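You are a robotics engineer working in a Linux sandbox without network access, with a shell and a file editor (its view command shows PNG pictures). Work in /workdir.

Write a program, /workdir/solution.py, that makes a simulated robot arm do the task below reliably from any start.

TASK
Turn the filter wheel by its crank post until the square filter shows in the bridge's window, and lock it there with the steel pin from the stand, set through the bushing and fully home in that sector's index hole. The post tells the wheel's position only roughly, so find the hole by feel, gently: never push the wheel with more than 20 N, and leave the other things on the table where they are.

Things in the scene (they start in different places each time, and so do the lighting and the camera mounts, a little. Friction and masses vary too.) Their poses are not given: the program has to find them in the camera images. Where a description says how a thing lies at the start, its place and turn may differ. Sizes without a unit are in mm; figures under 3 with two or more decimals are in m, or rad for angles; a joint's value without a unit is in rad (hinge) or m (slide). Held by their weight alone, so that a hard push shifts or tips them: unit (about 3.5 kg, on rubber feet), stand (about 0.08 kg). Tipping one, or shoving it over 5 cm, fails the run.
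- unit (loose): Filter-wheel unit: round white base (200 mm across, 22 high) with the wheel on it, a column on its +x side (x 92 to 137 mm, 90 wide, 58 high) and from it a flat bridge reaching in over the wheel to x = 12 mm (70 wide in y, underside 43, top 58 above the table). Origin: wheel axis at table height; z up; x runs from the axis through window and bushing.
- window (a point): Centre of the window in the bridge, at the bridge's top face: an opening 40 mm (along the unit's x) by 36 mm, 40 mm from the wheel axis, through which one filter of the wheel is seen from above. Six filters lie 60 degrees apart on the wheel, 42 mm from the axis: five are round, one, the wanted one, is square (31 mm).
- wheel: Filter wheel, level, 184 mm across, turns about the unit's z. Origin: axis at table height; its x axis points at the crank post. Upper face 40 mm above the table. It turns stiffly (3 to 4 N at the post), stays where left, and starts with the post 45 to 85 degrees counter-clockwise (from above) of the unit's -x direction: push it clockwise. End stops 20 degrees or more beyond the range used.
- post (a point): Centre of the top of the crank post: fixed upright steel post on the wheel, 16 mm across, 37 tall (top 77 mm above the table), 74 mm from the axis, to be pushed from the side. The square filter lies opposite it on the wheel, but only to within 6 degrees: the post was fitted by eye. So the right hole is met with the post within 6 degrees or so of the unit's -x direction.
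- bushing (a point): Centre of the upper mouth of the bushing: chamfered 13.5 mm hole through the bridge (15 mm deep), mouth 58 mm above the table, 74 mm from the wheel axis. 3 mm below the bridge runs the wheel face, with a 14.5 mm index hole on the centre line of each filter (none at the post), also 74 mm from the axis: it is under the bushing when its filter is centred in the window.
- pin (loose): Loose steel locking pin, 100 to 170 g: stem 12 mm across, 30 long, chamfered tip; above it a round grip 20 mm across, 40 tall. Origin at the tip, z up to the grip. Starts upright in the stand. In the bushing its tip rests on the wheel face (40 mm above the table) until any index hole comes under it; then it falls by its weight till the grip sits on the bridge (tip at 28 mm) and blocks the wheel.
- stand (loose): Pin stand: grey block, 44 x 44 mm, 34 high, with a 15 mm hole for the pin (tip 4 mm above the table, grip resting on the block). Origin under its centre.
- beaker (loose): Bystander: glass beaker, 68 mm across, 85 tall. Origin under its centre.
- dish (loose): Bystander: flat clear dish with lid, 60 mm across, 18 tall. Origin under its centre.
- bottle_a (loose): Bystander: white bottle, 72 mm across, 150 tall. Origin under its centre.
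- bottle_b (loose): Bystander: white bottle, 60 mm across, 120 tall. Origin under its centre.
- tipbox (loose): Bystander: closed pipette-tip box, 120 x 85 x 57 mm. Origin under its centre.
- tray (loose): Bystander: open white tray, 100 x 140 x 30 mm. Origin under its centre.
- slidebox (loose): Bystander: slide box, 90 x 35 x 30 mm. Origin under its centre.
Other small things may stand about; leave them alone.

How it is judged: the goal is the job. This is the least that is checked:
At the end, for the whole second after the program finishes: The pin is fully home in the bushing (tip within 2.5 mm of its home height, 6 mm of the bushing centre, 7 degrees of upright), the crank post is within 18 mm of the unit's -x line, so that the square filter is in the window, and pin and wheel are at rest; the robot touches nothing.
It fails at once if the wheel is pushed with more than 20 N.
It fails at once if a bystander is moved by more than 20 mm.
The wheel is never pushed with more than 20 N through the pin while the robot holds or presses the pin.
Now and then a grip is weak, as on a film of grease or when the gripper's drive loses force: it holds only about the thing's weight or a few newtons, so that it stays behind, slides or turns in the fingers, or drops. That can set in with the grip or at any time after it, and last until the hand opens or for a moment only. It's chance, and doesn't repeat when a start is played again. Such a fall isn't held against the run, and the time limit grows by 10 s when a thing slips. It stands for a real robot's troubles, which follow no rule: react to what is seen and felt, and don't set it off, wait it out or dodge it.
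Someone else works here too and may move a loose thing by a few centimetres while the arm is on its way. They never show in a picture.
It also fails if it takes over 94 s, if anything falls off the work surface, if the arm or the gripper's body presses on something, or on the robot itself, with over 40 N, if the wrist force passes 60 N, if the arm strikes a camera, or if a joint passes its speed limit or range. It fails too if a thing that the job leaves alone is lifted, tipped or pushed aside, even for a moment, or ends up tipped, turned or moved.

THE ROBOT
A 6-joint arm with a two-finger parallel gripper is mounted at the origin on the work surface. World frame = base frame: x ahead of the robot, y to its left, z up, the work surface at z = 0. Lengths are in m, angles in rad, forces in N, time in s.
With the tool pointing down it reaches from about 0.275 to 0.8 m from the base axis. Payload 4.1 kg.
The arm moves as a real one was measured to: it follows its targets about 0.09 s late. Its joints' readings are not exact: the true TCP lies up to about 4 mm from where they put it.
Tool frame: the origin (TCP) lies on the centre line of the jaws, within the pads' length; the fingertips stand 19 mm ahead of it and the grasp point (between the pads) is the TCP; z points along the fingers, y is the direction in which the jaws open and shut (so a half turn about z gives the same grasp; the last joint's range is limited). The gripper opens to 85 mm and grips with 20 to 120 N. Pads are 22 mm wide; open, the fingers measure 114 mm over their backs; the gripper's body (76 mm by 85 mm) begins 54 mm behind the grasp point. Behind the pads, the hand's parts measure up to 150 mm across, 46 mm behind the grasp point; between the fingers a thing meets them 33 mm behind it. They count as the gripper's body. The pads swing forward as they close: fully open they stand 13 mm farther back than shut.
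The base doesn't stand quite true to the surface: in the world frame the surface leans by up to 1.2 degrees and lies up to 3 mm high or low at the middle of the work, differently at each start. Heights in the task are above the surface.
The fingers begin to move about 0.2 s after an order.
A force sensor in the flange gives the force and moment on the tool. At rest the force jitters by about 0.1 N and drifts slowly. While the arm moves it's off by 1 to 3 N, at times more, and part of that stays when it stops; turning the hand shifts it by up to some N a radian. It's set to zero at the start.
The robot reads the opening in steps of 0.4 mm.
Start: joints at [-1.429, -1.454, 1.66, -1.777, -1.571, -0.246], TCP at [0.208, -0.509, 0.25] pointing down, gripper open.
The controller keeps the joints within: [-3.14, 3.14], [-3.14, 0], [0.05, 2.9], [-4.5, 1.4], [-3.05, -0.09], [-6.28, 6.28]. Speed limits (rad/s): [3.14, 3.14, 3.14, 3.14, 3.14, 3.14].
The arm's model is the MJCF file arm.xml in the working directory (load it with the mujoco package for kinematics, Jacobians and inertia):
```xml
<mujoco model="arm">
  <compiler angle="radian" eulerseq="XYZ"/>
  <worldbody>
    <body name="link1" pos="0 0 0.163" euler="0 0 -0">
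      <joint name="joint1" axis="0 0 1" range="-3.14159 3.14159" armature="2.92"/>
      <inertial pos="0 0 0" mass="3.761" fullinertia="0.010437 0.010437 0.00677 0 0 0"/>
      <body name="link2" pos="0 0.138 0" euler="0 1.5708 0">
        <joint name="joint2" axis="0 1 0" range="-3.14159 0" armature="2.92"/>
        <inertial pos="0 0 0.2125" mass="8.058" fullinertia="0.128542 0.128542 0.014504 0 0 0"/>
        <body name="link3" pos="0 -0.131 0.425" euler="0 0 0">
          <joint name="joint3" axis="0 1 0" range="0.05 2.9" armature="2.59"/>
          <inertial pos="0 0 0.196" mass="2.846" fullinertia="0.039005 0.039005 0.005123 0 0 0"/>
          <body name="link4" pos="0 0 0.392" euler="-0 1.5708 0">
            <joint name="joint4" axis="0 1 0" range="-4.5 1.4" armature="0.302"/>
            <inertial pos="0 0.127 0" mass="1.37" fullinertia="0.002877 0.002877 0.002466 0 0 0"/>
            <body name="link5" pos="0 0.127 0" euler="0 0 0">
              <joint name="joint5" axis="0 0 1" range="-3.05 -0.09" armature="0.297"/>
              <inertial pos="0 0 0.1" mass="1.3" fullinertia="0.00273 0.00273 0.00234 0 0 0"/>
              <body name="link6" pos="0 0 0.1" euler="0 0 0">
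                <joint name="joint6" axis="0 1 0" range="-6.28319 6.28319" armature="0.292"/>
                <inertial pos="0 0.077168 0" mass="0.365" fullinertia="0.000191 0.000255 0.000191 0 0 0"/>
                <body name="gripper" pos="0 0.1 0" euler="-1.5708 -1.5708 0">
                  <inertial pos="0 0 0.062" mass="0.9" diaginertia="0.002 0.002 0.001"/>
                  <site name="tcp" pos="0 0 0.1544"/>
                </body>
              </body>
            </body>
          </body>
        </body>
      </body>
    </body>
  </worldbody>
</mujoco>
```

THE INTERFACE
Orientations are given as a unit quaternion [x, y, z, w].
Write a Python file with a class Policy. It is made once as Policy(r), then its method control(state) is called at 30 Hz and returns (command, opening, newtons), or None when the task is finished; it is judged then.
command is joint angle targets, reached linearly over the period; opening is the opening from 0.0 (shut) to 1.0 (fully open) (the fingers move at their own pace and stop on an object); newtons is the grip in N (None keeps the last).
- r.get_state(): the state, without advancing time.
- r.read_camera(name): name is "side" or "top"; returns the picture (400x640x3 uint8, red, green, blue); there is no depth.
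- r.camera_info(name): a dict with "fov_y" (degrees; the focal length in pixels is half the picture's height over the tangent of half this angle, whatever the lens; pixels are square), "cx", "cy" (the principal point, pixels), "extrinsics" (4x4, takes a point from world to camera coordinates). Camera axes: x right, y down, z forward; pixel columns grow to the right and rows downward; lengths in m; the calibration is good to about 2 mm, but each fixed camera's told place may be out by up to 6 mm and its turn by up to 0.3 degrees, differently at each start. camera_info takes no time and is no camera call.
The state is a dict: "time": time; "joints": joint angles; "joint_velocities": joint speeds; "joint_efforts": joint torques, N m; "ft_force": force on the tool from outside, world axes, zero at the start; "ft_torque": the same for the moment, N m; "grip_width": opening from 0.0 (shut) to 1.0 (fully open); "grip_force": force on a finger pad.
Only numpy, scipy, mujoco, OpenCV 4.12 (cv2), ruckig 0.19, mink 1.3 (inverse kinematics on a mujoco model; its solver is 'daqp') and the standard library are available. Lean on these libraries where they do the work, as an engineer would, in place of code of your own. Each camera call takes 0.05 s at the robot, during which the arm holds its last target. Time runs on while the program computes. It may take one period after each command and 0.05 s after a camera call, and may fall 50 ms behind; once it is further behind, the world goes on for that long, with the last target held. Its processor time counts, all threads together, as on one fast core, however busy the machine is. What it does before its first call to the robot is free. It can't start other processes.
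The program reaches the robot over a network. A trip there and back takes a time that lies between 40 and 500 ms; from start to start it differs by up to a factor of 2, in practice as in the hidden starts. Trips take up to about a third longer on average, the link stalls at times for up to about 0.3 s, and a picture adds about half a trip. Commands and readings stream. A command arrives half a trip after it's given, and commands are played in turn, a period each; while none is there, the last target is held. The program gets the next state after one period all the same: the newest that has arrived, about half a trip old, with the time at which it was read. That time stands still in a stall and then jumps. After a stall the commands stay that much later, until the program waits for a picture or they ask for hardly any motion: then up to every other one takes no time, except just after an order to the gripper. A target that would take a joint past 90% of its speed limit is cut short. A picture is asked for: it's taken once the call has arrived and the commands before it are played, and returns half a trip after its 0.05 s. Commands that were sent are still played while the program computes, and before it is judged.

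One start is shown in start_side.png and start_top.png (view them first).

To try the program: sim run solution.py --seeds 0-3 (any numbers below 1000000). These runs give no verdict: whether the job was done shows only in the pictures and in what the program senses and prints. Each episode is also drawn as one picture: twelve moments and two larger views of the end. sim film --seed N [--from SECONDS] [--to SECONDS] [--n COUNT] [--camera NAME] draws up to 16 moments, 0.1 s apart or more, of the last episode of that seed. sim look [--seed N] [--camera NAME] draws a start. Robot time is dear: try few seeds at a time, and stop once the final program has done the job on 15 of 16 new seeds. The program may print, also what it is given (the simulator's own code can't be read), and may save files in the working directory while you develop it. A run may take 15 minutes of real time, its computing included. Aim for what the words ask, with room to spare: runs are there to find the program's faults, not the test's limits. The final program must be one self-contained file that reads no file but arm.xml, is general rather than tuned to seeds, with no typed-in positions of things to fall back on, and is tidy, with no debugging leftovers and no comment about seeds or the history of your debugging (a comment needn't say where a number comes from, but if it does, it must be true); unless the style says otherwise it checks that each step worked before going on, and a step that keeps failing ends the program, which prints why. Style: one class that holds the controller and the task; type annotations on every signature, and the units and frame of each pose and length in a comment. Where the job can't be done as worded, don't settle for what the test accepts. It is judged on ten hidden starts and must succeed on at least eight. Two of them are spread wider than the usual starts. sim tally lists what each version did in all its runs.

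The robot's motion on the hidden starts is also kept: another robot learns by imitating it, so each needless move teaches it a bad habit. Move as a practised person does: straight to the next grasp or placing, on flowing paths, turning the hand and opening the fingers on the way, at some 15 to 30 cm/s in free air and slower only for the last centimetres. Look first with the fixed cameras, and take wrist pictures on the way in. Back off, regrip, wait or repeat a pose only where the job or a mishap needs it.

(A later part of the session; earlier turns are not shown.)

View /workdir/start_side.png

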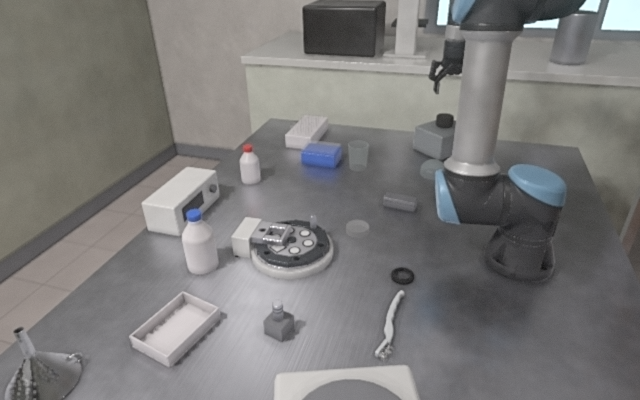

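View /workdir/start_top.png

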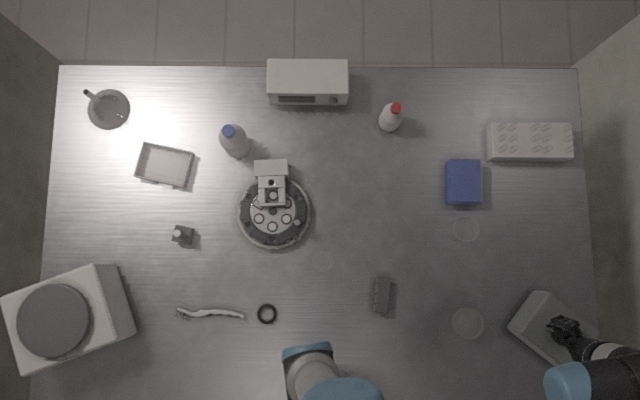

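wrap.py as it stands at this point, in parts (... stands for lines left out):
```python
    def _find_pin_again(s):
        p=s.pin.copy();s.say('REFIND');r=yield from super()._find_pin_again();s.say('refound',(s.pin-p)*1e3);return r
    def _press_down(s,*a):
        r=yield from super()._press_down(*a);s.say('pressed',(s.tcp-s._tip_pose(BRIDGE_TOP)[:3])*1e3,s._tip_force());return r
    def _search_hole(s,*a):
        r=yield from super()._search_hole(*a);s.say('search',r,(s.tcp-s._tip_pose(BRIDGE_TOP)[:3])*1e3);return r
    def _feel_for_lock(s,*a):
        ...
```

```bash
cd /workdir; cat > c3.py <<'E'
from dev import *
for n,t in((2,3.4),(3,2.5),(8,3.4),(9,3.2),(13,2.7)):
    L,P=pickle.load(open(f'data/r{n}.pkl','rb'));u=P[2]['unit']
    for dt in(-.1,0,.1):
        m=min(L,key=lambda l:abs(l[1]['time']-t-dt))[3];print(n,round(np.linalg.norm(m-[*u[:2],0]),3),round(np.linalg.norm(m[:2]-u[:2]),3),m[2].round(3),end=' | ')
    print('hover',np.linalg.norm(P[2]['p'][:3]-[*u[:2],0]).round(3))
T=[]
for n in range(0,15):
    L,P=pickle.load(open(f'data/r{n}.pkl','rb'))
    for d in P[-4:]:
        c=d['c'];u=d['unit'];b=np.r_[u[:2]+.074*np.array([np.cos(u[2]),np.sin(u[2])]),.08]+(d['shift'] if c=='side' else 0)
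        x=crop(d[c],proj(d[c+'_i'],b),20,4).astype(float);T.append(np.clip(x*120/x.mean(),0,255).astype('u1'))
sheet(T,12,'pics/z.png')
E
python c3.py
```

View /workdir/pics/z.png

```text
2 0.236 0.169 0.164 | 2 0.213 0.141 0.16 | 2 0.194 0.116 0.156 | hover 0.147
3 0.338 0.277 0.193 | 3 0.312 0.25 0.187 | 3 0.287 0.222 0.181 | hover 0.149
8 0.219 0.147 0.162 | 8 0.199 0.122 0.158 | 8 0.184 0.101 0.154 | hover 0.15
9 0.226 0.157 0.162 | 9 0.205 0.13 0.158 | 9 0.187 0.107 0.154 | hover 0.145
13 0.323 0.266 0.183 | 13 0.298 0.238 0.179 | 13 0.273 0.211 0.174 | hover 0.151
```

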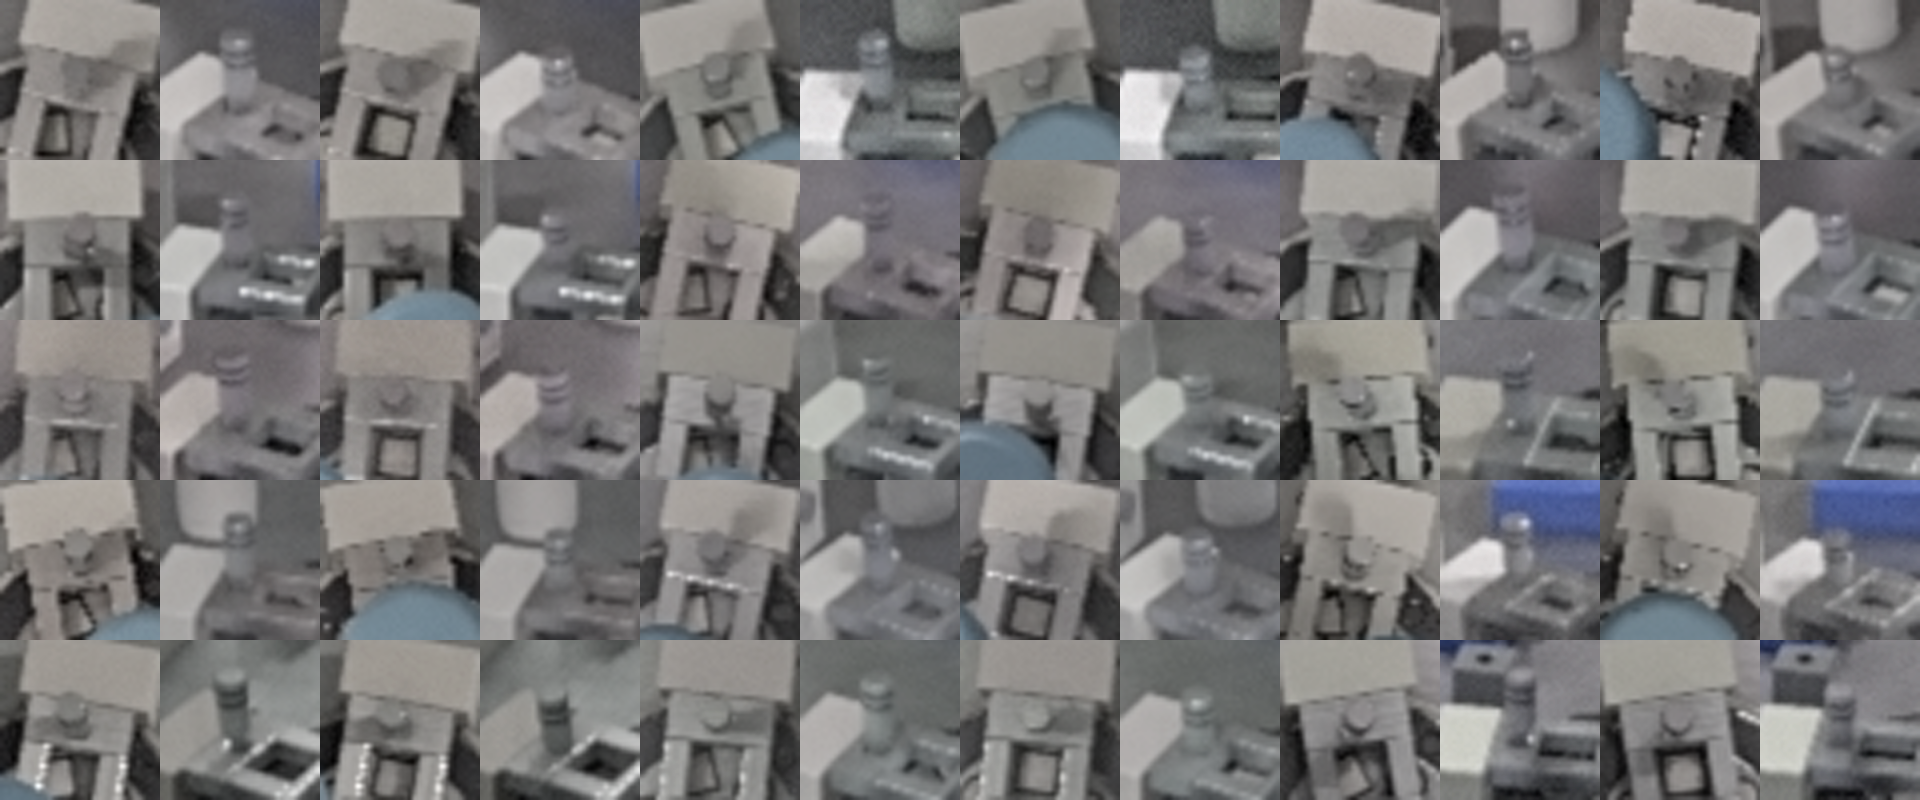

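```bash
cd /workdir; cat > inj.py <<'E'

W=Policy
class Policy(W):
    fired=False
    def control(s,st):
        out=super().control(st)
        if out is None:return None
        if not s.fired and s.last.startswith('set_pin'):
            s.fired=True;s.t0=st['time']+[.45,.9,1.2,1.5][int(s.unit[0]*1e5)%4]-.25;s.say('inject at +%.2f'%(s.t0-st['time']))
        if s.fired and s.t0<st['time']<s.t0+.25:return out[0],.33,out[2]
        return out
E
sed -i 's/cat solution.py wrap.py/cat solution.py wrap.py $2/' go.sh; cp -r data data_ok; bash go.sh 15-20 inj.py | grep -v -e drawn -e calib -e track
cat > c3.py <<'E'
from dev import *
import sys
T=[]
for n in map(int,sys.argv[1:]):
    L,P=pickle.load(open(f'data/r{n}.pkl','rb'))
    d=[d for d in P if d['c']=='top' and 'find' in d['tag']]
    if d:T.append(cv2.resize(np.clip(d[0]['top'][90:300,110:530]*1.3,0,255).astype('u1'),None,fx=2.2,fy=2.2,interpolation=cv2.INTER_CUBIC))
sheet(T,2,'pics/z.png')
E
python c3.py 15 16 17 18 19 20
```

View /workdir/pics/z.png

```text
seed 15: ran (17.4 s, 0.14 s of it while the program computed)
  : {'wrist_N': 4.61, 'joint_speed': 0.3}
    11.7 inject at +0.65
    13.4 REFIND
    Stopped: the pin is not to be seen
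    id 88085
seed 16: ran (19.48 s, 0.14 s of it while the program computed)
  : {'wrist_N': 5.08, 'joint_speed': 0.28}; upsets: ['unit was moved 20 mm at 2.8 s']
    12.5 inject at +1.25
    14.8 REFIND
    Stopped: the pin is not to be seen
    id 11210
seed 17: ran (16.08 s, 0.22 s of it while the program computed)
  : {'wrist_N': 5.07, 'joint_speed': 0.38}
    9.8 inject at +0.95
    11.8 REFIND
    Stopped: the pin is not to be seen
    id 24621
seed 18: ran (18.65 s, 0.17 s of it while the program computed)
  : {'wrist_N': 5.11, 'joint_speed': 0.29}; upsets: ['unit was moved 35 mm at 2.7 s']
    12.7 inject at +0.65
    14.4 REFIND
    Stopped: the pin is not to be seen
    id 28544
seed 19: ran (32.83 s, 0.17 s of it while the program computed)
  : {'wrist_N': 10.27, 'joint_speed': 0.35}
    10.7 inject at +0.65
    11.6 REFIND
    13.6 refound [-0.5  3.5]
    25.3 pressed [ -0.2  -0.5 -12.4] [ 0.3 -0.6  0.8]
    29.9 lock True -1.4
    Done: the square filter is in the window and the pin locks the wheel.
    id 12231
seed 20: ran (36.21 s, 0.16 s of it while the program computed)
  : {'wrist_N': 8.36, 'joint_speed': 0.32}; upsets: ['unit was moved 26 mm at 2.1 s']
    11.7 inject at +0.20
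    12.9 REFIND
    15.0 refound [-0.5  1.5]
    28.1 pressed [  1.   -0.3 -19. ] [ 0.8 -0.3 -0.1]
    33.3 lock True -3.2
    Done: the square filter is in the window and the pin locks the wheel.
    id 1498
6 run
```

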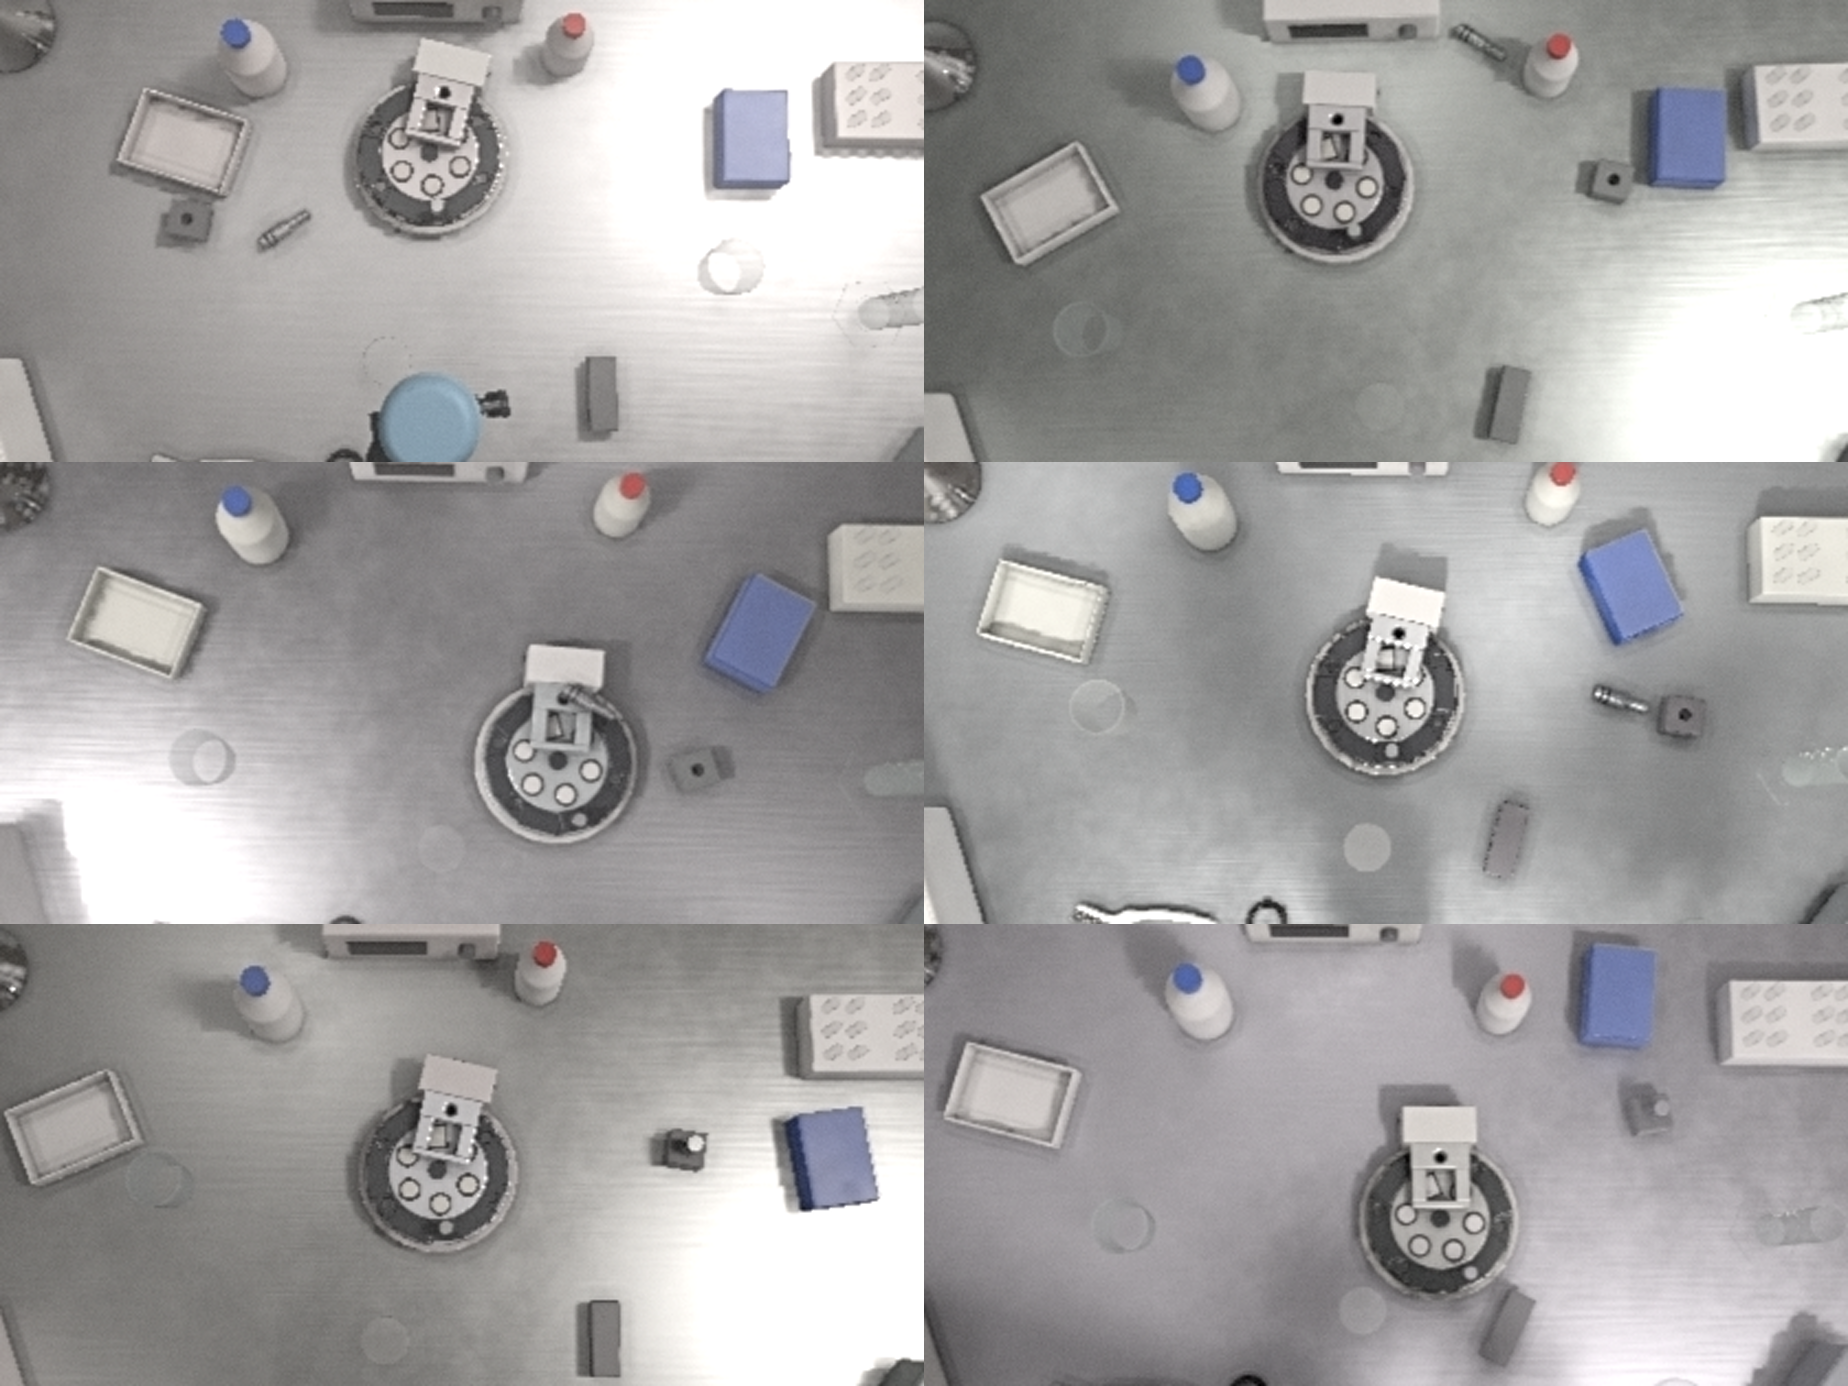

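```bash
cd /workdir; python - <<'E'
s=open('solution.py').read()
def between(a,b,new):
    global s
    i=s.index(a);j=s.index(b,i) if b else len(s);s=s[:i]+new+s[j:]
def rep(a,b):
    global s
    assert a in s,a
    s=s.replace(a,b)
rep('from scipy.optimize','from scipy.ndimage import maximum_filter1d\nfrom scipy.optimize')
between('View = dict','class Policy','''View = dict[str, Array]              # "colour", "image", "matrix" (scene point to pixel), "eye" (scene frame)
Steps = Generator[None, None, Any]   # yields once per control period

PERIOD = 1 / 30
JAW_RANGE = 0.085
JAW_OPEN = 0.050                 # opening around the post and the pin
FINGERTIP = 0.019                # ahead of the TCP

# The things; heights are above the table.
CRANK = 0.074                    # wheel axis to post and to bushing
POST_RADIUS = 0.008
BRIDGE_TOP = 0.058
WHEEL_TOP = 0.040
GRIP_RADIUS = 0.010
PIN_TIP_IN_STAND = 0.004
LOW_CLEARANCE = 0.115            # passes over everything but the bottles
BOTTLE_CLEARANCE = 0.180

# TCP heights above the table.
PUSH_HEIGHT = 0.076
GRASP_HEIGHT = 0.066
HOVER_HEIGHT = LOW_CLEARANCE + FINGERTIP

TRAVEL_SPEED = 0.28
NEAR_SPEED = 0.12
FEEL_SPEED = 0.008
PAUSE_ANGLE = np.radians(20)     # square filter short of the window while the pin is set
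ATTEMPTS = 4


''')
between('        self.opening = JAW_RANGE\n','    def control','''        self.opening = JAW_RANGE
        self.grip_force = 30.0
        self.wrenches: deque[Array] = deque(maxlen=2)   # latest force and moment readings
        self.tare = np.zeros(6)
        self.sense = 1                   # 1 while the post is pushed clockwise, -1 the other way

        self.unit = np.zeros(4)          # unit pose
        self.post_skew = 0.0             # post's angle from straight opposite the square filter
        self.pin = np.zeros(2)           # centre of the pin's grip, scene frame
        self.pin_heading: float | None = None   # where its tip points if it has fallen over
        self.pin_tip = np.zeros(3)       # held pin's tip from the TCP at the bushing, world axes
        self.bottles = np.zeros((0, 2))  # their axes, scene frame
        self.offset = np.zeros(3)        # scene frame to world frame
        self.offset_cov = np.eye(2) * 0.0035 ** 2
        self.side_shift = np.zeros(3)    # scene frame to the world frame as the side camera has it
        self.side_score = 0.0            # how well the unit matches in the side camera
        self.views: dict[str, View] = {}   # pictures kept for comparison
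        self.task = self._run()

''')
rep('JAW_RANGE, GRIP_FORCE','JAW_RANGE, self.grip_force')
between('    def _run(','    def _search_hole','''    def _run(self) -> Steps:
        self._survey()
        for _ in range(ATTEMPTS):
            yield from self._turn_to_pause()
            carry = yield from (self._pick_standing_pin() if self.pin_heading is None else self._pick_lying_pin())
            if carry is not None and (yield from self._set_pin(carry)) and (yield from self._return_to_post()):
                break
            yield from self._find_pin_again()
        else:
            raise RuntimeError("the pin could not be brought into the bushing")
        for attempt in range(ATTEMPTS):
            if attempt:
                self.sense = -self.sense
                if not (yield from self._straddle_post()):
                    continue
            if (yield from self._turn_until_locked()):
                print("Done: the square filter is in the window and the pin locks the wheel.")
                return
        raise RuntimeError("the pin does not drop home at the square filter")

    def _turn_to_pause(self) -> Steps:
        """Bring the plain face before the right hole under the bushing, calibrating the offset on the post."""
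        self.opening = JAW_OPEN
        for attempt in range(ATTEMPTS + 1):
            excess = self.unit[3] - self.unit[2] - PAUSE_ANGLE
            if abs(excess) < np.radians(12):
                return
            if attempt == ATTEMPTS:
                raise RuntimeError("the wheel does not follow the push on its post")
            self.sense = 1 if excess > 0 else -1
            if not (yield from self._straddle_post()):
                continue
            start, end = self._post(), self._aligned() + PAUSE_ANGLE
            touch = yield from self._sweep_to_contact(end)
            if touch is not None:
                yield from self._sweep(end, 0.06)
            yield from self._hold(1.0, lambda: np.linalg.norm(self.tcp - self.pose[:3]) < 0.001)
            moved = self._track_unit(None if touch is None else self.unit[2] + PAUSE_ANGLE)
            self.views["bushing empty"] = self.views["latest"]
            if touch is not None and self._pad_force() > 1 and not moved:
                touches = [(start, touch, self._pad_angle(touch)), (self._post(), self.tcp, self._pad_angle())]
                for post, tcp, angle in touches:
                    self._calibrate(post, tcp, angle)

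    def _straddle_post(self) -> Steps:
        """Lower the open fingers around the post; False if they met something."""
        for _ in range(ATTEMPTS):
            yield from self._travel(self._behind_post(0.013, HOVER_HEIGHT))
            if not self._track_unit():
                break
        yield from self._zero_force()
        return (yield from self._move([self._behind_post(0.013, PUSH_HEIGHT)], NEAR_SPEED, self._bumped))

    def _pick_standing_pin(self) -> Steps:
        """Grip the pin in its stand. Returns the yaw and tilt to carry it with, or None if it isn't held."""
        # The hand keeps this yaw up to the bushing, so camera error along the pads cancels.
        yaw = self._nearest_yaw(self._aligned() + PAUSE_ANGLE)
        yield from self._travel(self._above(self.pin, HOVER_HEIGHT, yaw))
        if self._stand_moved():
            return None
        yield from self._zero_force()
        if not (yield from self._move([self._above(self.pin, GRASP_HEIGHT, yaw)], NEAR_SPEED, self._bumped)):
            return None
        self.pin_tip = np.array([0, 0, PIN_TIP_IN_STAND - GRASP_HEIGHT])
        return np.array([yaw, 0]) if (yield from self._grip(30.0)) else None

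    def _pick_lying_pin(self) -> Steps:
        """Grip the fallen pin with the hand leaning 45 degrees, so that leaning the other way stands it up.

        Returns the yaw and tilt that do so, or None if the pin isn't held.
        """
        lean, along = np.pi / 4, self._heading(self.pin_heading)
        if not 0.27 < np.linalg.norm(self.pin - 0.18 * along) < 0.78:
            raise RuntimeError("the fallen pin lies out of the leaning hand's reach")
        corner = np.array([0.006, 0.021])      # pad's lowest corner from the TCP: towards the tip, and down
        yaw = (self.pin_heading + np.pi) % (2 * np.pi) - np.pi
        grasp = self._above(self.pin - corner[0] * along, corner[1], yaw) + [0, 0, 0, 0, lean]
        yield from self._travel(grasp + [0, 0, HOVER_HEIGHT, 0, 0])
        yield from self._move([grasp + [0, 0, 0.055, 0, 0]], NEAR_SPEED)
        yield from self._hold(0.5)
        yield from self._zero_force()
        while np.linalg.norm(self.wrenches[-1][:3] - self.tare[:3]) < 4 and self.tcp[2] > grasp[2] - 0.02:
            self._feed_down(0, 0.0025 if self.tcp[2] < grasp[2] + 0.012 else 0.004, 0.02)
            yield
        self.pose[2] = self.tcp[2]
        if self.tcp[2] > grasp[2] + 0.012:
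            raise RuntimeError("something keeps the hand from the fallen pin")
        # The pads swing forward as they close, which leaves their corners 2 mm above the table.
        yield from self._move([self.pose + [0, 0, 0.0045, 0, 0]], NEAR_SPEED)
        if not (yield from self._grip(60.0)):
            return None
        outward = np.arctan2(self.unit[1], self.unit[0]) + np.copysign(np.pi, yaw)
        below, ahead = corner[1] + 0.002 - GRIP_RADIUS, corner[0] + 0.050
        self.pin_tip = np.r_[-below * self._heading(outward), -ahead]
        return np.array([outward, -lean])

    def _set_pin(self, carry: Array) -> Steps:
        """Take the pin to the bushing at this yaw and tilt and leave it on the wheel; False if it was lost."""
        self.pose, lifted_from = np.r_[self.pose[:3], carry], self.pose
        for _ in range(ATTEMPTS):
            hover = self._tip_pose(BRIDGE_TOP + 0.025)
            self.pose = lifted_from
            path = [hover]
            if np.linalg.norm((hover - self.pose)[:2]) > 0.05:
                level = self._clearance(hover) - self.pin_tip[2]
                path = [np.r_[self.pose[:2], level, self.pose[3:]], np.r_[hover[:2], level, carry], hover]
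            if not (yield from self._move(path, TRAVEL_SPEED, self._pin_lost)):
                return False
            lifted_from = self.pose
            if not self._track_unit():
                break
        yield from self._zero_force()
        if not (yield from self._insert()):
            return False
        self.opening = JAW_OPEN
        yield from self._hold(1.5, lambda: self._jaw_gap() > 0.026)
        return True

    def _insert(self) -> Steps:
        """Feel the held pin through the bushing down to the wheel face; False if it was lost."""
        mouth = self._tip_pose(BRIDGE_TOP, self.pose[3:])[2]   # TCP height with the tip at the mouth
        inside = mouth - 0.015                                 # TCP height below which the tip is surely in
        for _ in range(ATTEMPTS):
            felt = yield from self._press_down(mouth, inside)
            if felt == "sliding":
                self.pose[:3] = self.tcp
                yield from self._loosen()
                yield from self._grip(self.grip_force)
            if self._pin_lost():
                return False
            if felt == "in" or (felt == "flat" and (yield from self._search_hole())):
                self.pose[:3] = self.tcp + [0, 0, 0.0005]
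                return True
            mouth, inside = self.tcp[2], self.tcp[2] - 0.013
        raise RuntimeError("the pin does not enter the bushing")

    def _press_down(self, mouth: float, inside: float) -> Steps:
        """Lower the pin, yielding sideways to the chamfers.

        Returns "in", "flat" if the tip bears on something level, or "sliding" if the fingers lose their hold.
        """
        bearing = 0
        for _ in range(int(12 / PERIOD)):
            force = self._tip_force()
            sideways = np.linalg.norm(force[:2])
            if sideways > 0.7:
                self._nudge(np.s_[:2], self.tcp[:2] + force[:2] * (1 - 0.7 / sideways) * 2.5e-4, FEEL_SPEED)
                inside = max(inside, self.tcp[2] - 0.009)
            bearing = bearing + 1 if force[2] > 2.2 and sideways < 1.0 + 0.3 * force[2] else 0
            if self.tcp[2] < inside and (force[2] > 3 or self.tcp[2] < inside - 0.004):
                return "in"
            if bearing > 6 and force[2] > 6:
                return "flat"
            if bearing > 25 or self._pin_lost():
                return "sliding"
            above = np.clip((self.tcp[2] - mouth) / 0.006, 0, 1)
            self._feed_down(force[2], 0.0017 + 0.0008 * above, FEEL_SPEED * (1 + 0.5 * above))
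            yield
        return "flat"

''')
rep('''        self.pose, lifted_from = np.r_[self.pose[:3], carry], self.pose
''','');rep("self._tip_pose(BRIDGE_TOP + 0.025)\n            self.pose = lifted_from\n","self._tip_pose(BRIDGE_TOP + 0.025, carry)\n");rep("            lifted_from = self.pose\n","")
between('    def _turn_until_locked','    # -------------------------------------------------------- task geo','''    def _return_to_post(self) -> Steps:
        """Slide the open fingers off the pin and around the post; False if the pin isn't in the bushing."""
        self.sense = 1
        behind = self._behind_post(0.007, PUSH_HEIGHT)
        over = behind + 0.25 * (self.pose - behind)
        over[2] = max(self.pose[2], 0.104 + self.offset[2]) + 0.005
        path = [over, behind]
        if self.pose[4]:
            back = np.r_[-0.05 * self._tool_frame(self.state["joints"])[1][:, 2], 0, 0]
            path = [self.pose + back, self._behind_post(0.007, HOVER_HEIGHT), behind]
        yield from self._move(path, 0.2)
        self._track_unit()
        self.views["pin raised"] = self.views["latest"]
        return self._pin_in_bushing()

    def _turn_until_locked(self) -> Steps:
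        """Push the post on until the fallen pin blocks the wheel, and withdraw; True if the pin is home."""
        yield from self._sweep(self._aligned() + self.sense * np.radians(3.5), 0.035)
        locked = yield from self._feel_for_lock(self._aligned() - self.sense * np.radians(9))
        yield from self._move(self._leave(HOVER_HEIGHT + self.offset[2]), 0.2)
        self._track_unit(self.unit[2])
        return locked and abs(self.unit[3] - self.unit[2]) < np.radians(6) and self._pin_drop() > 0.006

    def _feel_for_lock(self, end: float) -> Steps:
        """Creep on to a pad angle, never far ahead of the last reading; True when the wheel is blocked."""
        angle = self._pad_angle(self.pose[:3])
        blocked = np.clip(self._pad_force(), 3.5, 5.0) + 3
        for _ in range(int(12 / PERIOD)):
            if self._pad_force() > blocked:
                return True
            if self.sense * (angle - end) < 0:
                break
            slack = 0.0018 - self.sense * (self._pad_angle() - angle) * CRANK
            angle -= self.sense * np.clip(slack, 0, 0.006 * PERIOD) / CRANK
            self.pose = self._pad_pose(angle, PUSH_HEIGHT)
            yield
        return False

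    def _find_pin_again(self) -> Steps:
        """Swing the arm out of the top camera's way and locate the pin anew, standing or fallen."""
        self.opening = JAW_OPEN
        last_held = self.tcp[:2]
        yield from self._hold(1.0, lambda: self._jaw_gap() > 0.030)
        bearing = min(np.arctan2(y, x) for x, y in (self.pin, last_held))
        yield from self._travel(np.r_[0.32 * self._heading(max(bearing - 0.55, -1.3)), 0.2, self.pose[3], 0])
        for _ in range(ATTEMPTS):
            top = self._look("top")
            self._track_unit(self.unit[3])
            self.views["stand"] = self.views["latest"]
            standing = self._find_standing_pin(top, self.pin, 0.08)
            if standing is not None:
                self.pin, self.pin_heading = standing, None
                return
            lying = self._find_lying_pin(top, last_held)
            again = None if lying is None else self._find_lying_pin(self._look("top"), last_held)
            if again is not None and np.linalg.norm(again[:2] - lying[:2]) < 0.002:
                self.pin, self.pin_heading = again[:2], again[2]
                return
            yield from self._hold(1.0)      # it may still be rolling
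        raise RuntimeError("the pin is neither in its stand nor at rest on the open table")

''')
rep('''    def _post_angle(self)''','''    def _aligned(self) -> float:
        """Heading of the post from the wheel axis when the square filter is in the window."""
        return self.unit[2] + np.pi + self.post_skew

    def _bushing(self) -> Array:
        """Bushing's axis, scene frame."""
        return self.unit[:2] + CRANK * self._heading(self.unit[2])

    def _post_angle(self)''')
rep("ahead = (JAW_OPEN / 2 - POST_RADIUS)","ahead = self.sense * (JAW_OPEN / 2 - POST_RADIUS)")
rep("np.arctan2(y, x) + np.arctan2(JAW","np.arctan2(y, x) + self.sense * np.arctan2(JAW")
between('    def _tip_pose','    def _calibrate','''    def _behind_post(self, gap: float, height: float) -> Array:
        """Hand pose with the trailing pad this far short of the post."""
        return self._pad_pose(self._post_angle() + self.sense * gap / CRANK, height)

    def _tip_pose(self, height: float, carry: Array) -> Array:
        """Hand pose of this yaw and tilt with the held pin's tip over the bushing, at a height above the table."""
        return np.r_[np.r_[self._bushing(), height] + self.offset - self.pin_tip, carry]

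    def _clearance(self, goal: Array) -> float:
        """World height that is free on the straight way to a hand pose."""
        way = np.linspace(self.pose[:2], goal[:2], 40) - self.offset[:2]
        near_bottle = (np.linalg.norm(way[:, None] - self.bottles, axis=2) < 0.075).any()
        return (BOTTLE_CLEARANCE if near_bottle else LOW_CLEARANCE) + self.offset[2]

''')
rep("normal = self._heading(angle - np.pi / 2)","normal = self.sense * self._heading(angle - np.pi / 2)")
between('    def _leave','    def _nudge','''    def _leave(self, level: float) -> list[Array]:
        """Hand poses that take the fingers off the post, if they touch it, and up to a world height."""
        up = np.r_[self.pose[:2], max(self.pose[2], level), self.pose[3:]]
        if self._pad_force() < 1 or self._jaw_gap() < 0.030:
            return [up]
        back = np.r_[0.008 * self.sense * self._heading(self._pad_angle() + np.pi / 2), 0, 0, 0]
        return [self.pose + back, up + back]

    def _travel(self, goal: Array) -> Steps:
        """Take the empty hand to a hand pose, clear of the things on the table."""
        level = self._clearance(goal) + FINGERTIP
        yield from self._move(self._leave(level) + [np.r_[goal[:2], max(goal[2], level), goal[3:]], goal], TRAVEL_SPEED)

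    def _sweep_to_contact(self, end: float) -> Steps:
        """Bring the pad up to the post. Returns the TCP (world frame) at first touch, or None."""
        angle, free = self._pad_angle(self.pose[:3]), self.tcp
        while self.sense * (angle - end) > 0:
            if self._pad_force() > 1:
                return (free + self.tcp) / 2
            free = self.tcp
            angle -= self.sense * 0.022 * PERIOD / CRANK
            self.pose = self._pad_pose(angle, PUSH_HEIGHT)
            yield
        return None

    def _sweep(self, end: float, speed: float) -> Steps:
        """Push the post round to a pad angle, or until the wheel resists."""
        angle = self._pad_angle(self.pose[:3])
        error = self.pose - self._pad_pose(angle, PUSH_HEIGHT)
        pace = np.linalg.norm(self.velocity[:2])
        while (left := self.sense * (angle - end) * CRANK) > 0 and self._pad_force() < 9:
            pace = min(speed, pace + 0.15 * PERIOD, np.sqrt(0.2 * left) + 0.004)
            angle -= self.sense * pace * PERIOD / CRANK
            error *= 0.85
            self.pose = self._pad_pose(angle, PUSH_HEIGHT) + error
            yield

''')
between('    def _settle','    # ---------------------------------------------------------------- touch','''    def _grip(self, force: float) -> Steps:
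        """Close the fingers, once more if their force stays low; True if they hold the pin's grip."""
        self.grip_force = force
        for attempt in range(2):
            if attempt:
                yield from self._loosen()
            self.opening = 0.0
            if (yield from self._hold(1.5, lambda: self._pin_lost() or self.state["grip_force"] > 0.5 * force)):
                break
        return 0.016 < self._jaw_gap() < 0.024

    def _loosen(self) -> Steps:
        """Open the fingers just clear of the pin."""
        self.opening = 0.026
        yield from self._hold(1.0, lambda: self._jaw_gap() > 0.024)

''')
rep('''lambda: False) -> Steps:
        for _ in range(round(seconds / PERIOD)):
            if until():
                return
            yield
''','''lambda: False) -> Steps:
        """Keep the pose for a time, or until a condition holds; True in that case."""
        for _ in range(round(seconds / PERIOD)):
            if until():
                return True
            yield
        return False
''')
rep('''            "cap": circle(0, 0, 74, 7.5, 12.5, 20),
''','''            "cap": circle(0, 0, 74, 7.5, 12.5, 20),
            # The lying pin has x from its grip's centre to its tip. It is darkest just inside its outline.
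            "lying": np.hstack([edge((-20, -6, 10), (-20, 6, 10), (-3, 0, 0), 5), edge((50, -2, 10), (50, 2, 10), (3, 0, 0), 3)]
                               + [e for s in (-1, 1) for e in (
                                   edge((-17, 10.5 * s, 10), (17, 10.5 * s, 10), (0, 3 * s, 0), 9),
                                   edge((25, 7 * s, 10), (47, 7 * s, 10), (0, 3 * s, 0), 7))]),
''')
rep('return {"image": image,','return {"colour": picture, "image": image,\n               ')
between('    def _refine_unit','    def _best_place','''    def _refine_unit(self, views: list[View], unit: Array, with_yaw: bool) -> tuple[Array, float]:
        """Best unit pose near a guess, and its match. On request the first view also fits the yaw."""
        wheel = np.hstack([self.patterns["disc"], self.patterns["filters"]])
        parts = [wheel[:, self._clear_of_bridge(view, self._spin(wheel, unit[3]), unit)] for view in views]

        def mismatch(pose: Array) -> float:
            shown = [self._spin(part, pose[3]) for part in parts]
            if with_yaw:
                shown[0] = np.hstack([shown[0], self._spin(self.patterns["bridge"], pose[2])])
            return -np.mean([self._match(view, pattern, pose[:2], 0.3) for view, pattern in zip(views, shown)])

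        free = np.diag([0.002, 0.002, 0.03, 0.03])[[0, 1, 2, 3] if with_yaw else [0, 1, 3]]
        simplex = np.eye(len(free) + 1, len(free), -1)
        best = minimize(lambda x: mismatch(unit + x @ free), simplex[0], method="Nelder-Mead",
                        options={"initial_simplex": simplex, "xatol": 0.05, "fatol": 1e-3})
        return unit + best.x @ free, -best.fun

    def _angle_scores(self, view: View, name: str, place: Array, angles: Array) -> Array:
        """How well a pattern at a place (scene frame) matches at each of some turns."""
        return np.array([self._match(view, self._spin(self.patterns[name], a), place, 0.3)[0] for a in angles])

    def _best_angle(self, view: View, name: str, place: Array, angles: Array) -> float:
        return angles[np.argmax(self._angle_scores(view, name, place, angles))]

''')
between('    def _survey','    def _triangulate','''    def _survey(self) -> None:
        """Locate the unit, the post, the pin and the bottles, and make a first guess at the offset."""
        top, side = self._look("top"), self._look("side")
        ahead = np.array([0.5, 0.0])       # middle of the search area, which spans the arm's reach
        place = self._best_place([top], "rough", self._grid(ahead, 0.42, 0.005))
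        place = self._best_place([top], "disc", self._grid(place, 0.006, 0.001))
        yaw = self._best_angle(top, "bridge", place, np.radians(np.arange(-180, 180, 2)))
        turns = yaw + np.radians(np.arange(0, 130, 1.5))
        post_near = maximum_filter1d(self._angle_scores(top, "post", place, turns), 13)
        wheel = turns[np.argmax(self._angle_scores(top, "filters", place, turns) + post_near)]
        self.unit, score = self._refine_unit([top], np.r_[place, yaw, wheel], with_yaw=True)
        if score < 0.35:
            raise RuntimeError("the filter-wheel unit is not to be seen")
        turns = self.unit[3] + np.radians(np.arange(-10, 10, 0.2))
        self.post_skew = self._best_angle(top, "post", self.unit[:2], turns) - self.unit[3]

        place = self._best_place([side], "rough", self._grid(self.unit[:2], 0.05, 0.003))
        seen, self.side_score = self._refine_unit([side], np.r_[place, self.unit[2:]], with_yaw=False)
        self.side_shift = np.r_[seen[:2] - self.unit[:2], 0]
        self.offset = self._triangulate(top, side, np.r_[self.unit[:2], WHEEL_TOP])
        side["matrix"][:, 3] += side["matrix"][:, :3] @ self.side_shift
        self.views = {"start": top, "stand": side, "bushing empty": side}

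        self.bottles = self._find_bottles(top)
        pin = self._find_standing_pin(top, ahead, 0.6)
        if pin is None:
            raise RuntimeError("the pin is not to be seen")
        self.pin = pin

''')
between('    def _track_unit','        step = 0.002','''    def _track_unit(self, wheel: float | None = None) -> bool:
        """Update the unit pose, given roughly where the wheel was turned to. True if the unit has moved."""
        side = self.views["latest"] = self._look("side")
        guess = self.unit.copy()
        turns = np.radians(np.arange(-28, 29, 2))
        if wheel is not None:
            guess[3] = self._best_angle(side, "filters", guess[:2], wheel + turns)
        seen, score = self._refine_unit([side], guess, with_yaw=False)
        if score > 0.6 * self.side_score and np.linalg.norm(seen[:2] - self.unit[:2]) < 0.002:
            if wheel is not None:
                self.unit[3] = seen[3]
            return False

        top = self._look("top")
        place = self._best_place([side], "rough", self._grid(self.unit[:2], 0.08, 0.003))
        place = self._best_place([top, side], "disc", self._grid(place, 0.006, 0.001))
        turned = self._best_angle(side, "filters", place, (self.unit[3] if wheel is None else wheel) + turns)
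        yaws = self.unit[2] + turns
        bridge = self._angle_scores(top, "bridge", place, yaws)
        if bridge.max() > 0.35:
            self.unit, _ = self._refine_unit([top, side], np.r_[place, yaws[np.argmax(bridge)], turned], with_yaw=True)
        else:      # The arm hides the bridge from above; a wheel left alone shows the unit's turn.
            seen, _ = self._refine_unit([side], np.r_[place, self.unit[2], turned], with_yaw=False)
            seen[2] += seen[3] - self.unit[3] if wheel is None else 0
            self.unit = seen
        return True

    @staticmethod
    def _find_bottles(top: View) -> Array:
        """Axes (scene frame) of the bottles, by their coloured caps."""
        hsv = cv2.cvtColor(cv2.blur(top["colour"], (3, 3)), cv2.COLOR_RGB2HSV)
        _, _, stats, centres = cv2.connectedComponentsWithStats(cv2.inRange(hsv, (0, 80, 45), (180, 255, 255)))
        caps = centres[(stats[:, cv2.CC_STAT_AREA] > 30) & (stats[:, cv2.CC_STAT_AREA] < 350)]
        rays = np.c_[caps, np.ones(len(caps))] @ np.linalg.inv(top["matrix"][:, :3]).T
        return (top["eye"] + rays * (0.13 - top["eye"][2]) / rays[:, 2:])[:, :2]

    def _find_lying_pin(self, top: View, centre: Array) -> Array | None:
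        """[x, y, heading of the tip] (scene frame) of the grip of a pin lying on the table near a place."""
        places = self._grid(centre, 0.4, 0.004)
        size = round(np.sqrt(len(places)))
        points = np.c_[places, np.full(len(places), GRIP_RADIUS)].reshape(size, size, 3)
        change = self._sample(top, points) - self._sample(self.views["start"], points)
        change = cv2.GaussianBlur(np.abs(change - cv2.GaussianBlur(change, (0, 0), 3)), (0, 0), 2.5)
        peaks = (change == cv2.dilate(change, np.ones((7, 7)))).ravel()
        peaks &= (np.linalg.norm(places - self.unit[:2], axis=1) > 0.105) & (np.linalg.norm(places, axis=1) > 0.3)
        peaks &= np.linalg.norm(places - self.tcp[:2], axis=1) > 0.12

        def best_fit(around: Array, headings: Array) -> tuple[float, Array]:
            patterns = [self._spin(self.patterns["lying"], heading) for heading in headings]
            scores = np.array([self._match(top, pattern, around, 0.2) for pattern in patterns])
            turn, place = np.unravel_index(np.argmax(scores), scores.shape)
            was_there = max(self._match(self.views["start"], patterns[turn], around[place], 0.2)[0], 0)
            return scores[turn, place] - was_there, np.r_[around[place], headings[turn]]

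        fits = []
        for place in places[peaks][np.argsort(-change.ravel()[peaks])[:12]]:
            _, rough = best_fit(self._grid(place, 0.03, 0.003), np.radians(np.arange(0, 360, 10)))
            fits.append(best_fit(self._grid(rough[:2], 0.004, 0.001), rough[2] + np.radians(np.arange(-8, 9, 1))))
        score, pose = max(fits, key=lambda fit: fit[0], default=(0, None))
        return pose if score > 0.5 else None

    def _find_standing_pin(self, top: View, centre: Array, reach: float) -> Array | None:
        """Axis (scene frame) of the pin in its stand near a place: a bright disc on a darker block."""
''')
rep('self.stand_view, self._look','self.views["stand"], self._look')
s+='''
    def _over_bushing(self, view: View, low: float, high: float, half_width: float) -> Array:
        """Picture, 1 mm a pixel and bottom row first, of the upright plane through the bushing that faces the camera."""
        x, y = self._bushing() - view["eye"][:2]
        across = np.outer(np.arange(-half_width, half_width + 5e-4, 0.001), np.array([-y, x, 0]) / np.hypot(x, y))
        axis = np.array([np.r_[self._bushing(), z] for z in np.arange(low, high + 5e-4, 0.001)])
        return self._sample(view, axis[:, None] + across)

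    def _pin_in_bushing(self) -> bool:
        """Whether something now stands over the bushing that wasn't there before."""
        before, now = (self._over_bushing(self.views[name], 0.062, 0.112, 0.012) for name in ("bushing empty", "pin raised"))
        change = now - before
        return np.std(change - cv2.GaussianBlur(change, (0, 0), 8)) > 0.03

    def _pin_drop(self) -> float:
        """How far the pin's grip has sunk since it was set on the wheel face."""
        grip = self._over_bushing(self.views["pin raised"], 0.086, 0.110, 0.007)
        now = self._over_bushing(self.views["latest"], 0.069, 0.113, 0.011)
        grip, now = (np.gradient(image, axis=0) for image in (grip, now))
        _, _, _, (_, row) = cv2.minMaxLoc(cv2.matchTemplate(now, grip, cv2.TM_CCOEFF_NORMED))
        return 0.086 - (0.069 + row * 0.001)
'''
open('solution.py','w').write(s)
E
sed -i 's/s._tip_pose(BRIDGE_TOP)/s._tip_pose(BRIDGE_TOP,s.pose[3:])/g; s/s.say(.pressed.,/s.say("pressed",r,/' wrap.py
cat >> wrap.py <<'E'
    def _pin_drop(s):
        r=super()._pin_drop();s.say('drop %.0f'%(r*1e3));return r
    def _pin_in_bushing(s):
        r=super()._pin_in_bushing()
        if not r:s.say('NOT IN BUSHING')
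        return r
E
cat > c4.py <<'E'
from c import *
def mk(P):
    d={**P[0],**P[1]};r=R(d);p=solution.Policy(r);p._survey()
    def V(x):r.d=x;return p._look(x['c'])
    return p,r,V
for n in range(15):
    L,P=pickle.load(open(f'data_ok/r{n}.pkl','rb'));p,r,V=mk(P);p.unit=P[-1]['unit']
    S=[x for x in P if x['c']=='side'];B,St,H,Up,Fin=S[-5:]
    def pres(a,b):
        x,y=(p._over_bushing(V(k),.062,.112,.012) for k in(a,b));c=y-x;return np.std(c-cv2.GaussianBlur(c,(0,0),8))
    p.views['pin raised']=V(Up);p.views['latest']=V(Fin);dr=p._pin_drop()
    got=[];mt=cv2.matchTemplate
    def spy(*a):x=mt(*a);got.append((x[40,40],x.max()));return x
    cv2.matchTemplate=spy;r.d=St;m=p._stand_moved()
    r.d={**St,'side':np.roll(St['side'],2,0)};m2=p._stand_moved();cv2.matchTemplate=mt
    print(n,'present %.3f absent %.3f'%(pres(B,Up),pres(S[-6],B)),'drop %.0f'%(dr*1e3),m,m2,np.ravel(got),p.bottles.ravel())
for n in range(15,21):
    L,P=pickle.load(open(f'data/r{n}.pkl','rb'));p,r,V=mk(P);d=[d for d in P if d['c']=='top' and 'find' in d['tag']][0];p.unit=d['unit'];p.tcp=d['p'][:3]
    import builtins
    solution.max=lambda *a,**k:(print(sorted([round(float(f[0]),2) for f in a[0]])[::-1]) if 'default' in k else 0,builtins.max(*a,**k))[1]
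    t=time.time();print(n,p._find_lying_pin(V(d),p.pin),time.time()-t)
E
python c4.py; sed -i 's/_pin_likeness(t,x)/X/' c.py; python c.py | cut -c1-130
```

```text
0 present 0.129 absent 0.006 drop 14 False True [0.91 0.91 0.43 0.91] [ 0.76 -0.19  0.72  0.26]
1 present 0.150 absent 0.028 drop 13 False True [0.83 0.83 0.52 0.83] [ 0.77  0.24  0.73 -0.17]
2 present 0.122 absent 0.017 drop 13 False True [0.92 0.92 0.58 0.92] [ 0.8  -0.16  0.73  0.26]
3 present 0.088 absent 0.010 drop 13 False True [0.96 0.96 0.67 0.96] [ 0.77 -0.2   0.7   0.21  0.59 -0.3 ]
4 present 0.084 absent 0.028 drop 12 False True [0.79 0.79 0.5  0.79] [ 0.74 -0.14  0.72  0.2   0.63 -0.33]
5 present 0.151 absent 0.006 drop 14 False True [0.96 0.96 0.34 0.96] [ 0.77 -0.19  0.73  0.25]
6 present 0.084 absent 0.014 drop 13 False True [0.7  0.7  0.38 0.7 ] [ 0.76 -0.17  0.73  0.28]
7 present 0.099 absent 0.007 drop 12 False True [0.99 0.99 0.69 0.99] [ 0.76 -0.15  0.73  0.2 ]
8 present 0.082 absent 0.021 drop 13 False True [0.95 0.95 0.63 0.95] [ 1.03 -0.73  1.03 -0.8   0.77 -0.22  0.75  0.25]
9 present 0.084 absent 0.016 drop 12 False True [0.96 0.96 0.49 0.96] [ 0.79 -0.16  0.77  0.27  0.64 -0.29]
10 present 0.133 absent 0.010 drop 12 False True [0.99 0.99 0.58 0.99] [ 0.78 -0.15  0.76  0.24]
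11 present 0.144 absent 0.053 drop 13 False True [0.84 0.84 0.42 0.84] [ 0.76  0.25  0.75 -0.16  0.66 -0.29]
12 present 0.164 absent 0.005 drop 12 False True [0.99 0.99 0.48 0.99] [ 0.76 -0.14  0.73  0.29  0.63 -0.31]
13 present 0.092 absent 0.006 drop 12 False True [0.94 0.94 0.46 0.94] [ 0.78  0.28  0.74 -0.17]
14 present 0.131 absent 0.014 drop 12 False True [0.99 0.99 0.46 0.99] [ 0.77 -0.14  0.74  0.29  0.63 -0.28]
[0.75, 0.75, 0.39, 0.07, 0.06, 0.05, 0.04, 0.02, 0.01, -0.0, -0.01, -0.02]
15 [0.55 0.23 5.32] 0.5434067249298096
[0.63, 0.33, 0.25, 0.12, 0.04, 0.03, 0.03, 0.03, 0.02, 0.02, 0.0, 0.0]
16 [ 0.8  -0.14  0.87] 0.5485455989837646
[0.31, 0.31, 0.3, 0.28, 0.24, 0.15, 0.04, 0.01, -0.02, -0.08, -0.13, -0.48]
17 None 0.5394382476806641
[0.61, 0.55, 0.48, 0.38, 0.3, 0.29, 0.24, 0.14, 0.06, 0.05, 0.01, -0.0]
18 [ 0.55 -0.31  1.41] 0.5523989200592041
[0.71, 0.71, 0.63, 0.14, 0.1, 0.05, 0.02, 0.01, 0.01, 0.01, 0.01, 0.0]
19 [ 0.21 -0.6   5.46] 0.5437023639678955
[0.76, 0.6, 0.6, 0.47, 0.33, 0.13, 0.12, 0.09, 0.06, 0.02, 0.02, 0.01]
20 [ 0.57 -0.05  3.51] 0.5541043281555176
0 0.19 [501.06  50.55] [-14.26  74.83   3.6 ] [-3.4  -0.13 -0.42] 0.57 True 0.95 [0.43 0.41] 0.77 [0.68 0.31] 0.70 [ 0.59 -0.01]
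1 0.18 [615.    16.74] [12.63 57.32  4.4 ] [ 0.07 -0.52  0.34] 0.43 True 1.16 [ 0.37 -0.23] 0.63 [ 0.21 -0.49] 0.56 [0.25 0.13]
2 0.18 [638.69  45.01] [-11.84  66.63   4.  ] [ 0.6   1.51 -0.76] 0.47 True 1.11 [ 0.4  -0.28] 0.67 [ 0.35 -0.17] 0.64 [0.22 0.46]
3 0.17 [ 573.25 -101.07] [ 2.68 48.55  2.8 ] [-0.1   0.28 -0.22] 0.42 True 1.02 [0.46 0.31] 0.78 [ 0.82 -0.07] 0.75 [0.26 0.28]
4 0.17 [519.37 -27.51] [-12.46  67.77   4.  ] [ 2.3   1.35 -0.5 ] 0.47 True 0.98 [0.45 0.4 ] 0.78 [0.46 0.37] 0.77 [0.26 0.29]
5 0.17 [544.36 160.15] [-6.93 47.74  4.2 ] [-0.04 -0.28  0.14] 0.55 True 1.05 [0.36 0.42] 0.69 [0.64 0.32] 0.67 [0.64 0.11]
6 0.17 [622.84  84.17] [-3.87 81.51  4.  ] [1.56 0.28 0.15] 0.55 True 0.90 [ 0.45 -0.48] 0.73 [0.26 0.29] 0.67 [0.72 0.04]
7 0.18 [580.19 -36.27] [-7.95 56.69  3.2 ] [ 2.29  0.95 -0.19] 0.45 True 1.07 [ 0.49 -0.25] 0.75 [ 0.67 -0.47] 0.75 [0.26 0.28]
8 0.17 [556.94 133.84] [ 8.05 76.67  3.8 ] [-2.02 -1.25  0.34] 0.55 True 1.15 [0.43 0.3 ] 0.73 [0.26 0.29] 0.67 [ 0.22 -0.53]
9 0.17 [643.37   5.74] [ 7.78 71.08  3.6 ] [-2.11  3.89 -2.77] 0.40 True 1.12 [ 0.52 -0.38] 0.63 [0.67 0.33] 0.62 [0.27 0.13]
10 0.19 [642.22  63.37] [-10.75  64.09   4.6 ] [ 0.4   2.58 -1.36] 0.34 True 1.03 [0.5  0.24] 0.70 [ 0.82 -0.  ] 0.65 [0.61 0.35]
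11 0.18 [ 566.64 -106.87] [-13.36  51.37   3.  ] [ 5.82  1.48 -0.03] 0.34 True 1.18 [0.44 0.4 ] 0.74 [ 0.3  -0.59] 0.69 [0.25 0.29
12 0.17 [608.07 141.61] [-9.74 58.01  3.2 ] [1.38 0.48 0.01] 0.54 True 0.99 [ 0.62 -0.25] 0.78 [0.26 0.29] 0.76 [ 0.67 -0.47]
13 0.17 [495.37  81.42] [-7.12 48.66  3.8 ] [-3.21 -1.55  0.36] 0.58 True 1.07 [0.48 0.34] 0.57 [0.59 0.03] 0.57 [0.26 0.13]
14 0.18 [459.16 -85.13] [10.66 68.26  3.4 ] [ 2.06 -0.03  0.35] 0.46 True 1.04 [ 0.61 -0.23] 0.82 [ 0.67 -0.46] 0.78 [0.26 0.29]
15 0.18 [646.39  38.46] [-13.45  65.89   4.2 ] [-2.01  0.59 -0.7 ] 0.46 True 1.11 [0.55 0.36] 0.77 [0.57 0.34] 0.76 [ 0.67 -0.46]
16 0.17 [615.27  55.29] [-4.51 67.74  3.4 ] [3.89 0.03 0.7 ] 0.57 True 1.10 [ 0.63 -0.3 ] 0.73 [0.26 0.29] 0.64 [ 0.29 -0.59]
17 0.17 [ 464.44 -115.15] [-3.62 53.82  3.  ] [ 2.32 -1.51  1.39] 0.44 True 1.09 [ 0.46 -0.29] 0.68 [0.64 0.32] 0.65 [ 0.81 -0.06]
18 0.18 [507.16 -20.46] [-12.09  80.51   3.2 ] [-0.2   1.63 -1.02] 0.49 True 1.07 [ 0.52 -0.37] 0.78 [0.26 0.29] 0.75 [ 0.21 -0.5 
19 0.18 [550.77   2.16] [-12.47  56.79   3.2 ] [ 0.79 -1.16  0.83] 0.51 True 0.99 [ 0.58 -0.31] 0.80 [ 0.68 -0.46] 0.76 [0.26 0.29
20 0.20 [ 488.97 -122.53] [ 0.98 60.21  3.  ] [3.08 0.66 0.08] 0.47 True 1.02 [ 0.6  -0.38] 0.68 [0.26 0.29] 0.63 [ 0.61 -0.08]
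21 0.21 [457.39 -92.29] [-11.6   67.92   3.4 ] [-5.14 -1.   -0.08] 0.42 True 0.97 [0.56 0.28] 0.65 [ 0.39 -0.18] 0.65 [ 0.56 -0.07
22 0.21 [625.97  53.74] [ 4.79 61.7   3.  ] [-0.54  1.54 -1.01] 0.41 True 1.16 [ 0.43 -0.28] 0.70 [ 0.61 -0.34] 0.69 [0.26 0.29]
23 0.20 [538.7  139.93] [-11.61  69.16   2.6 ] [-0.81  0.93 -0.63] 0.61 True 1.01 [ 0.39 -0.35] 0.73 [ 0.38 -0.32] 0.67 [ 0.82 -0.
```

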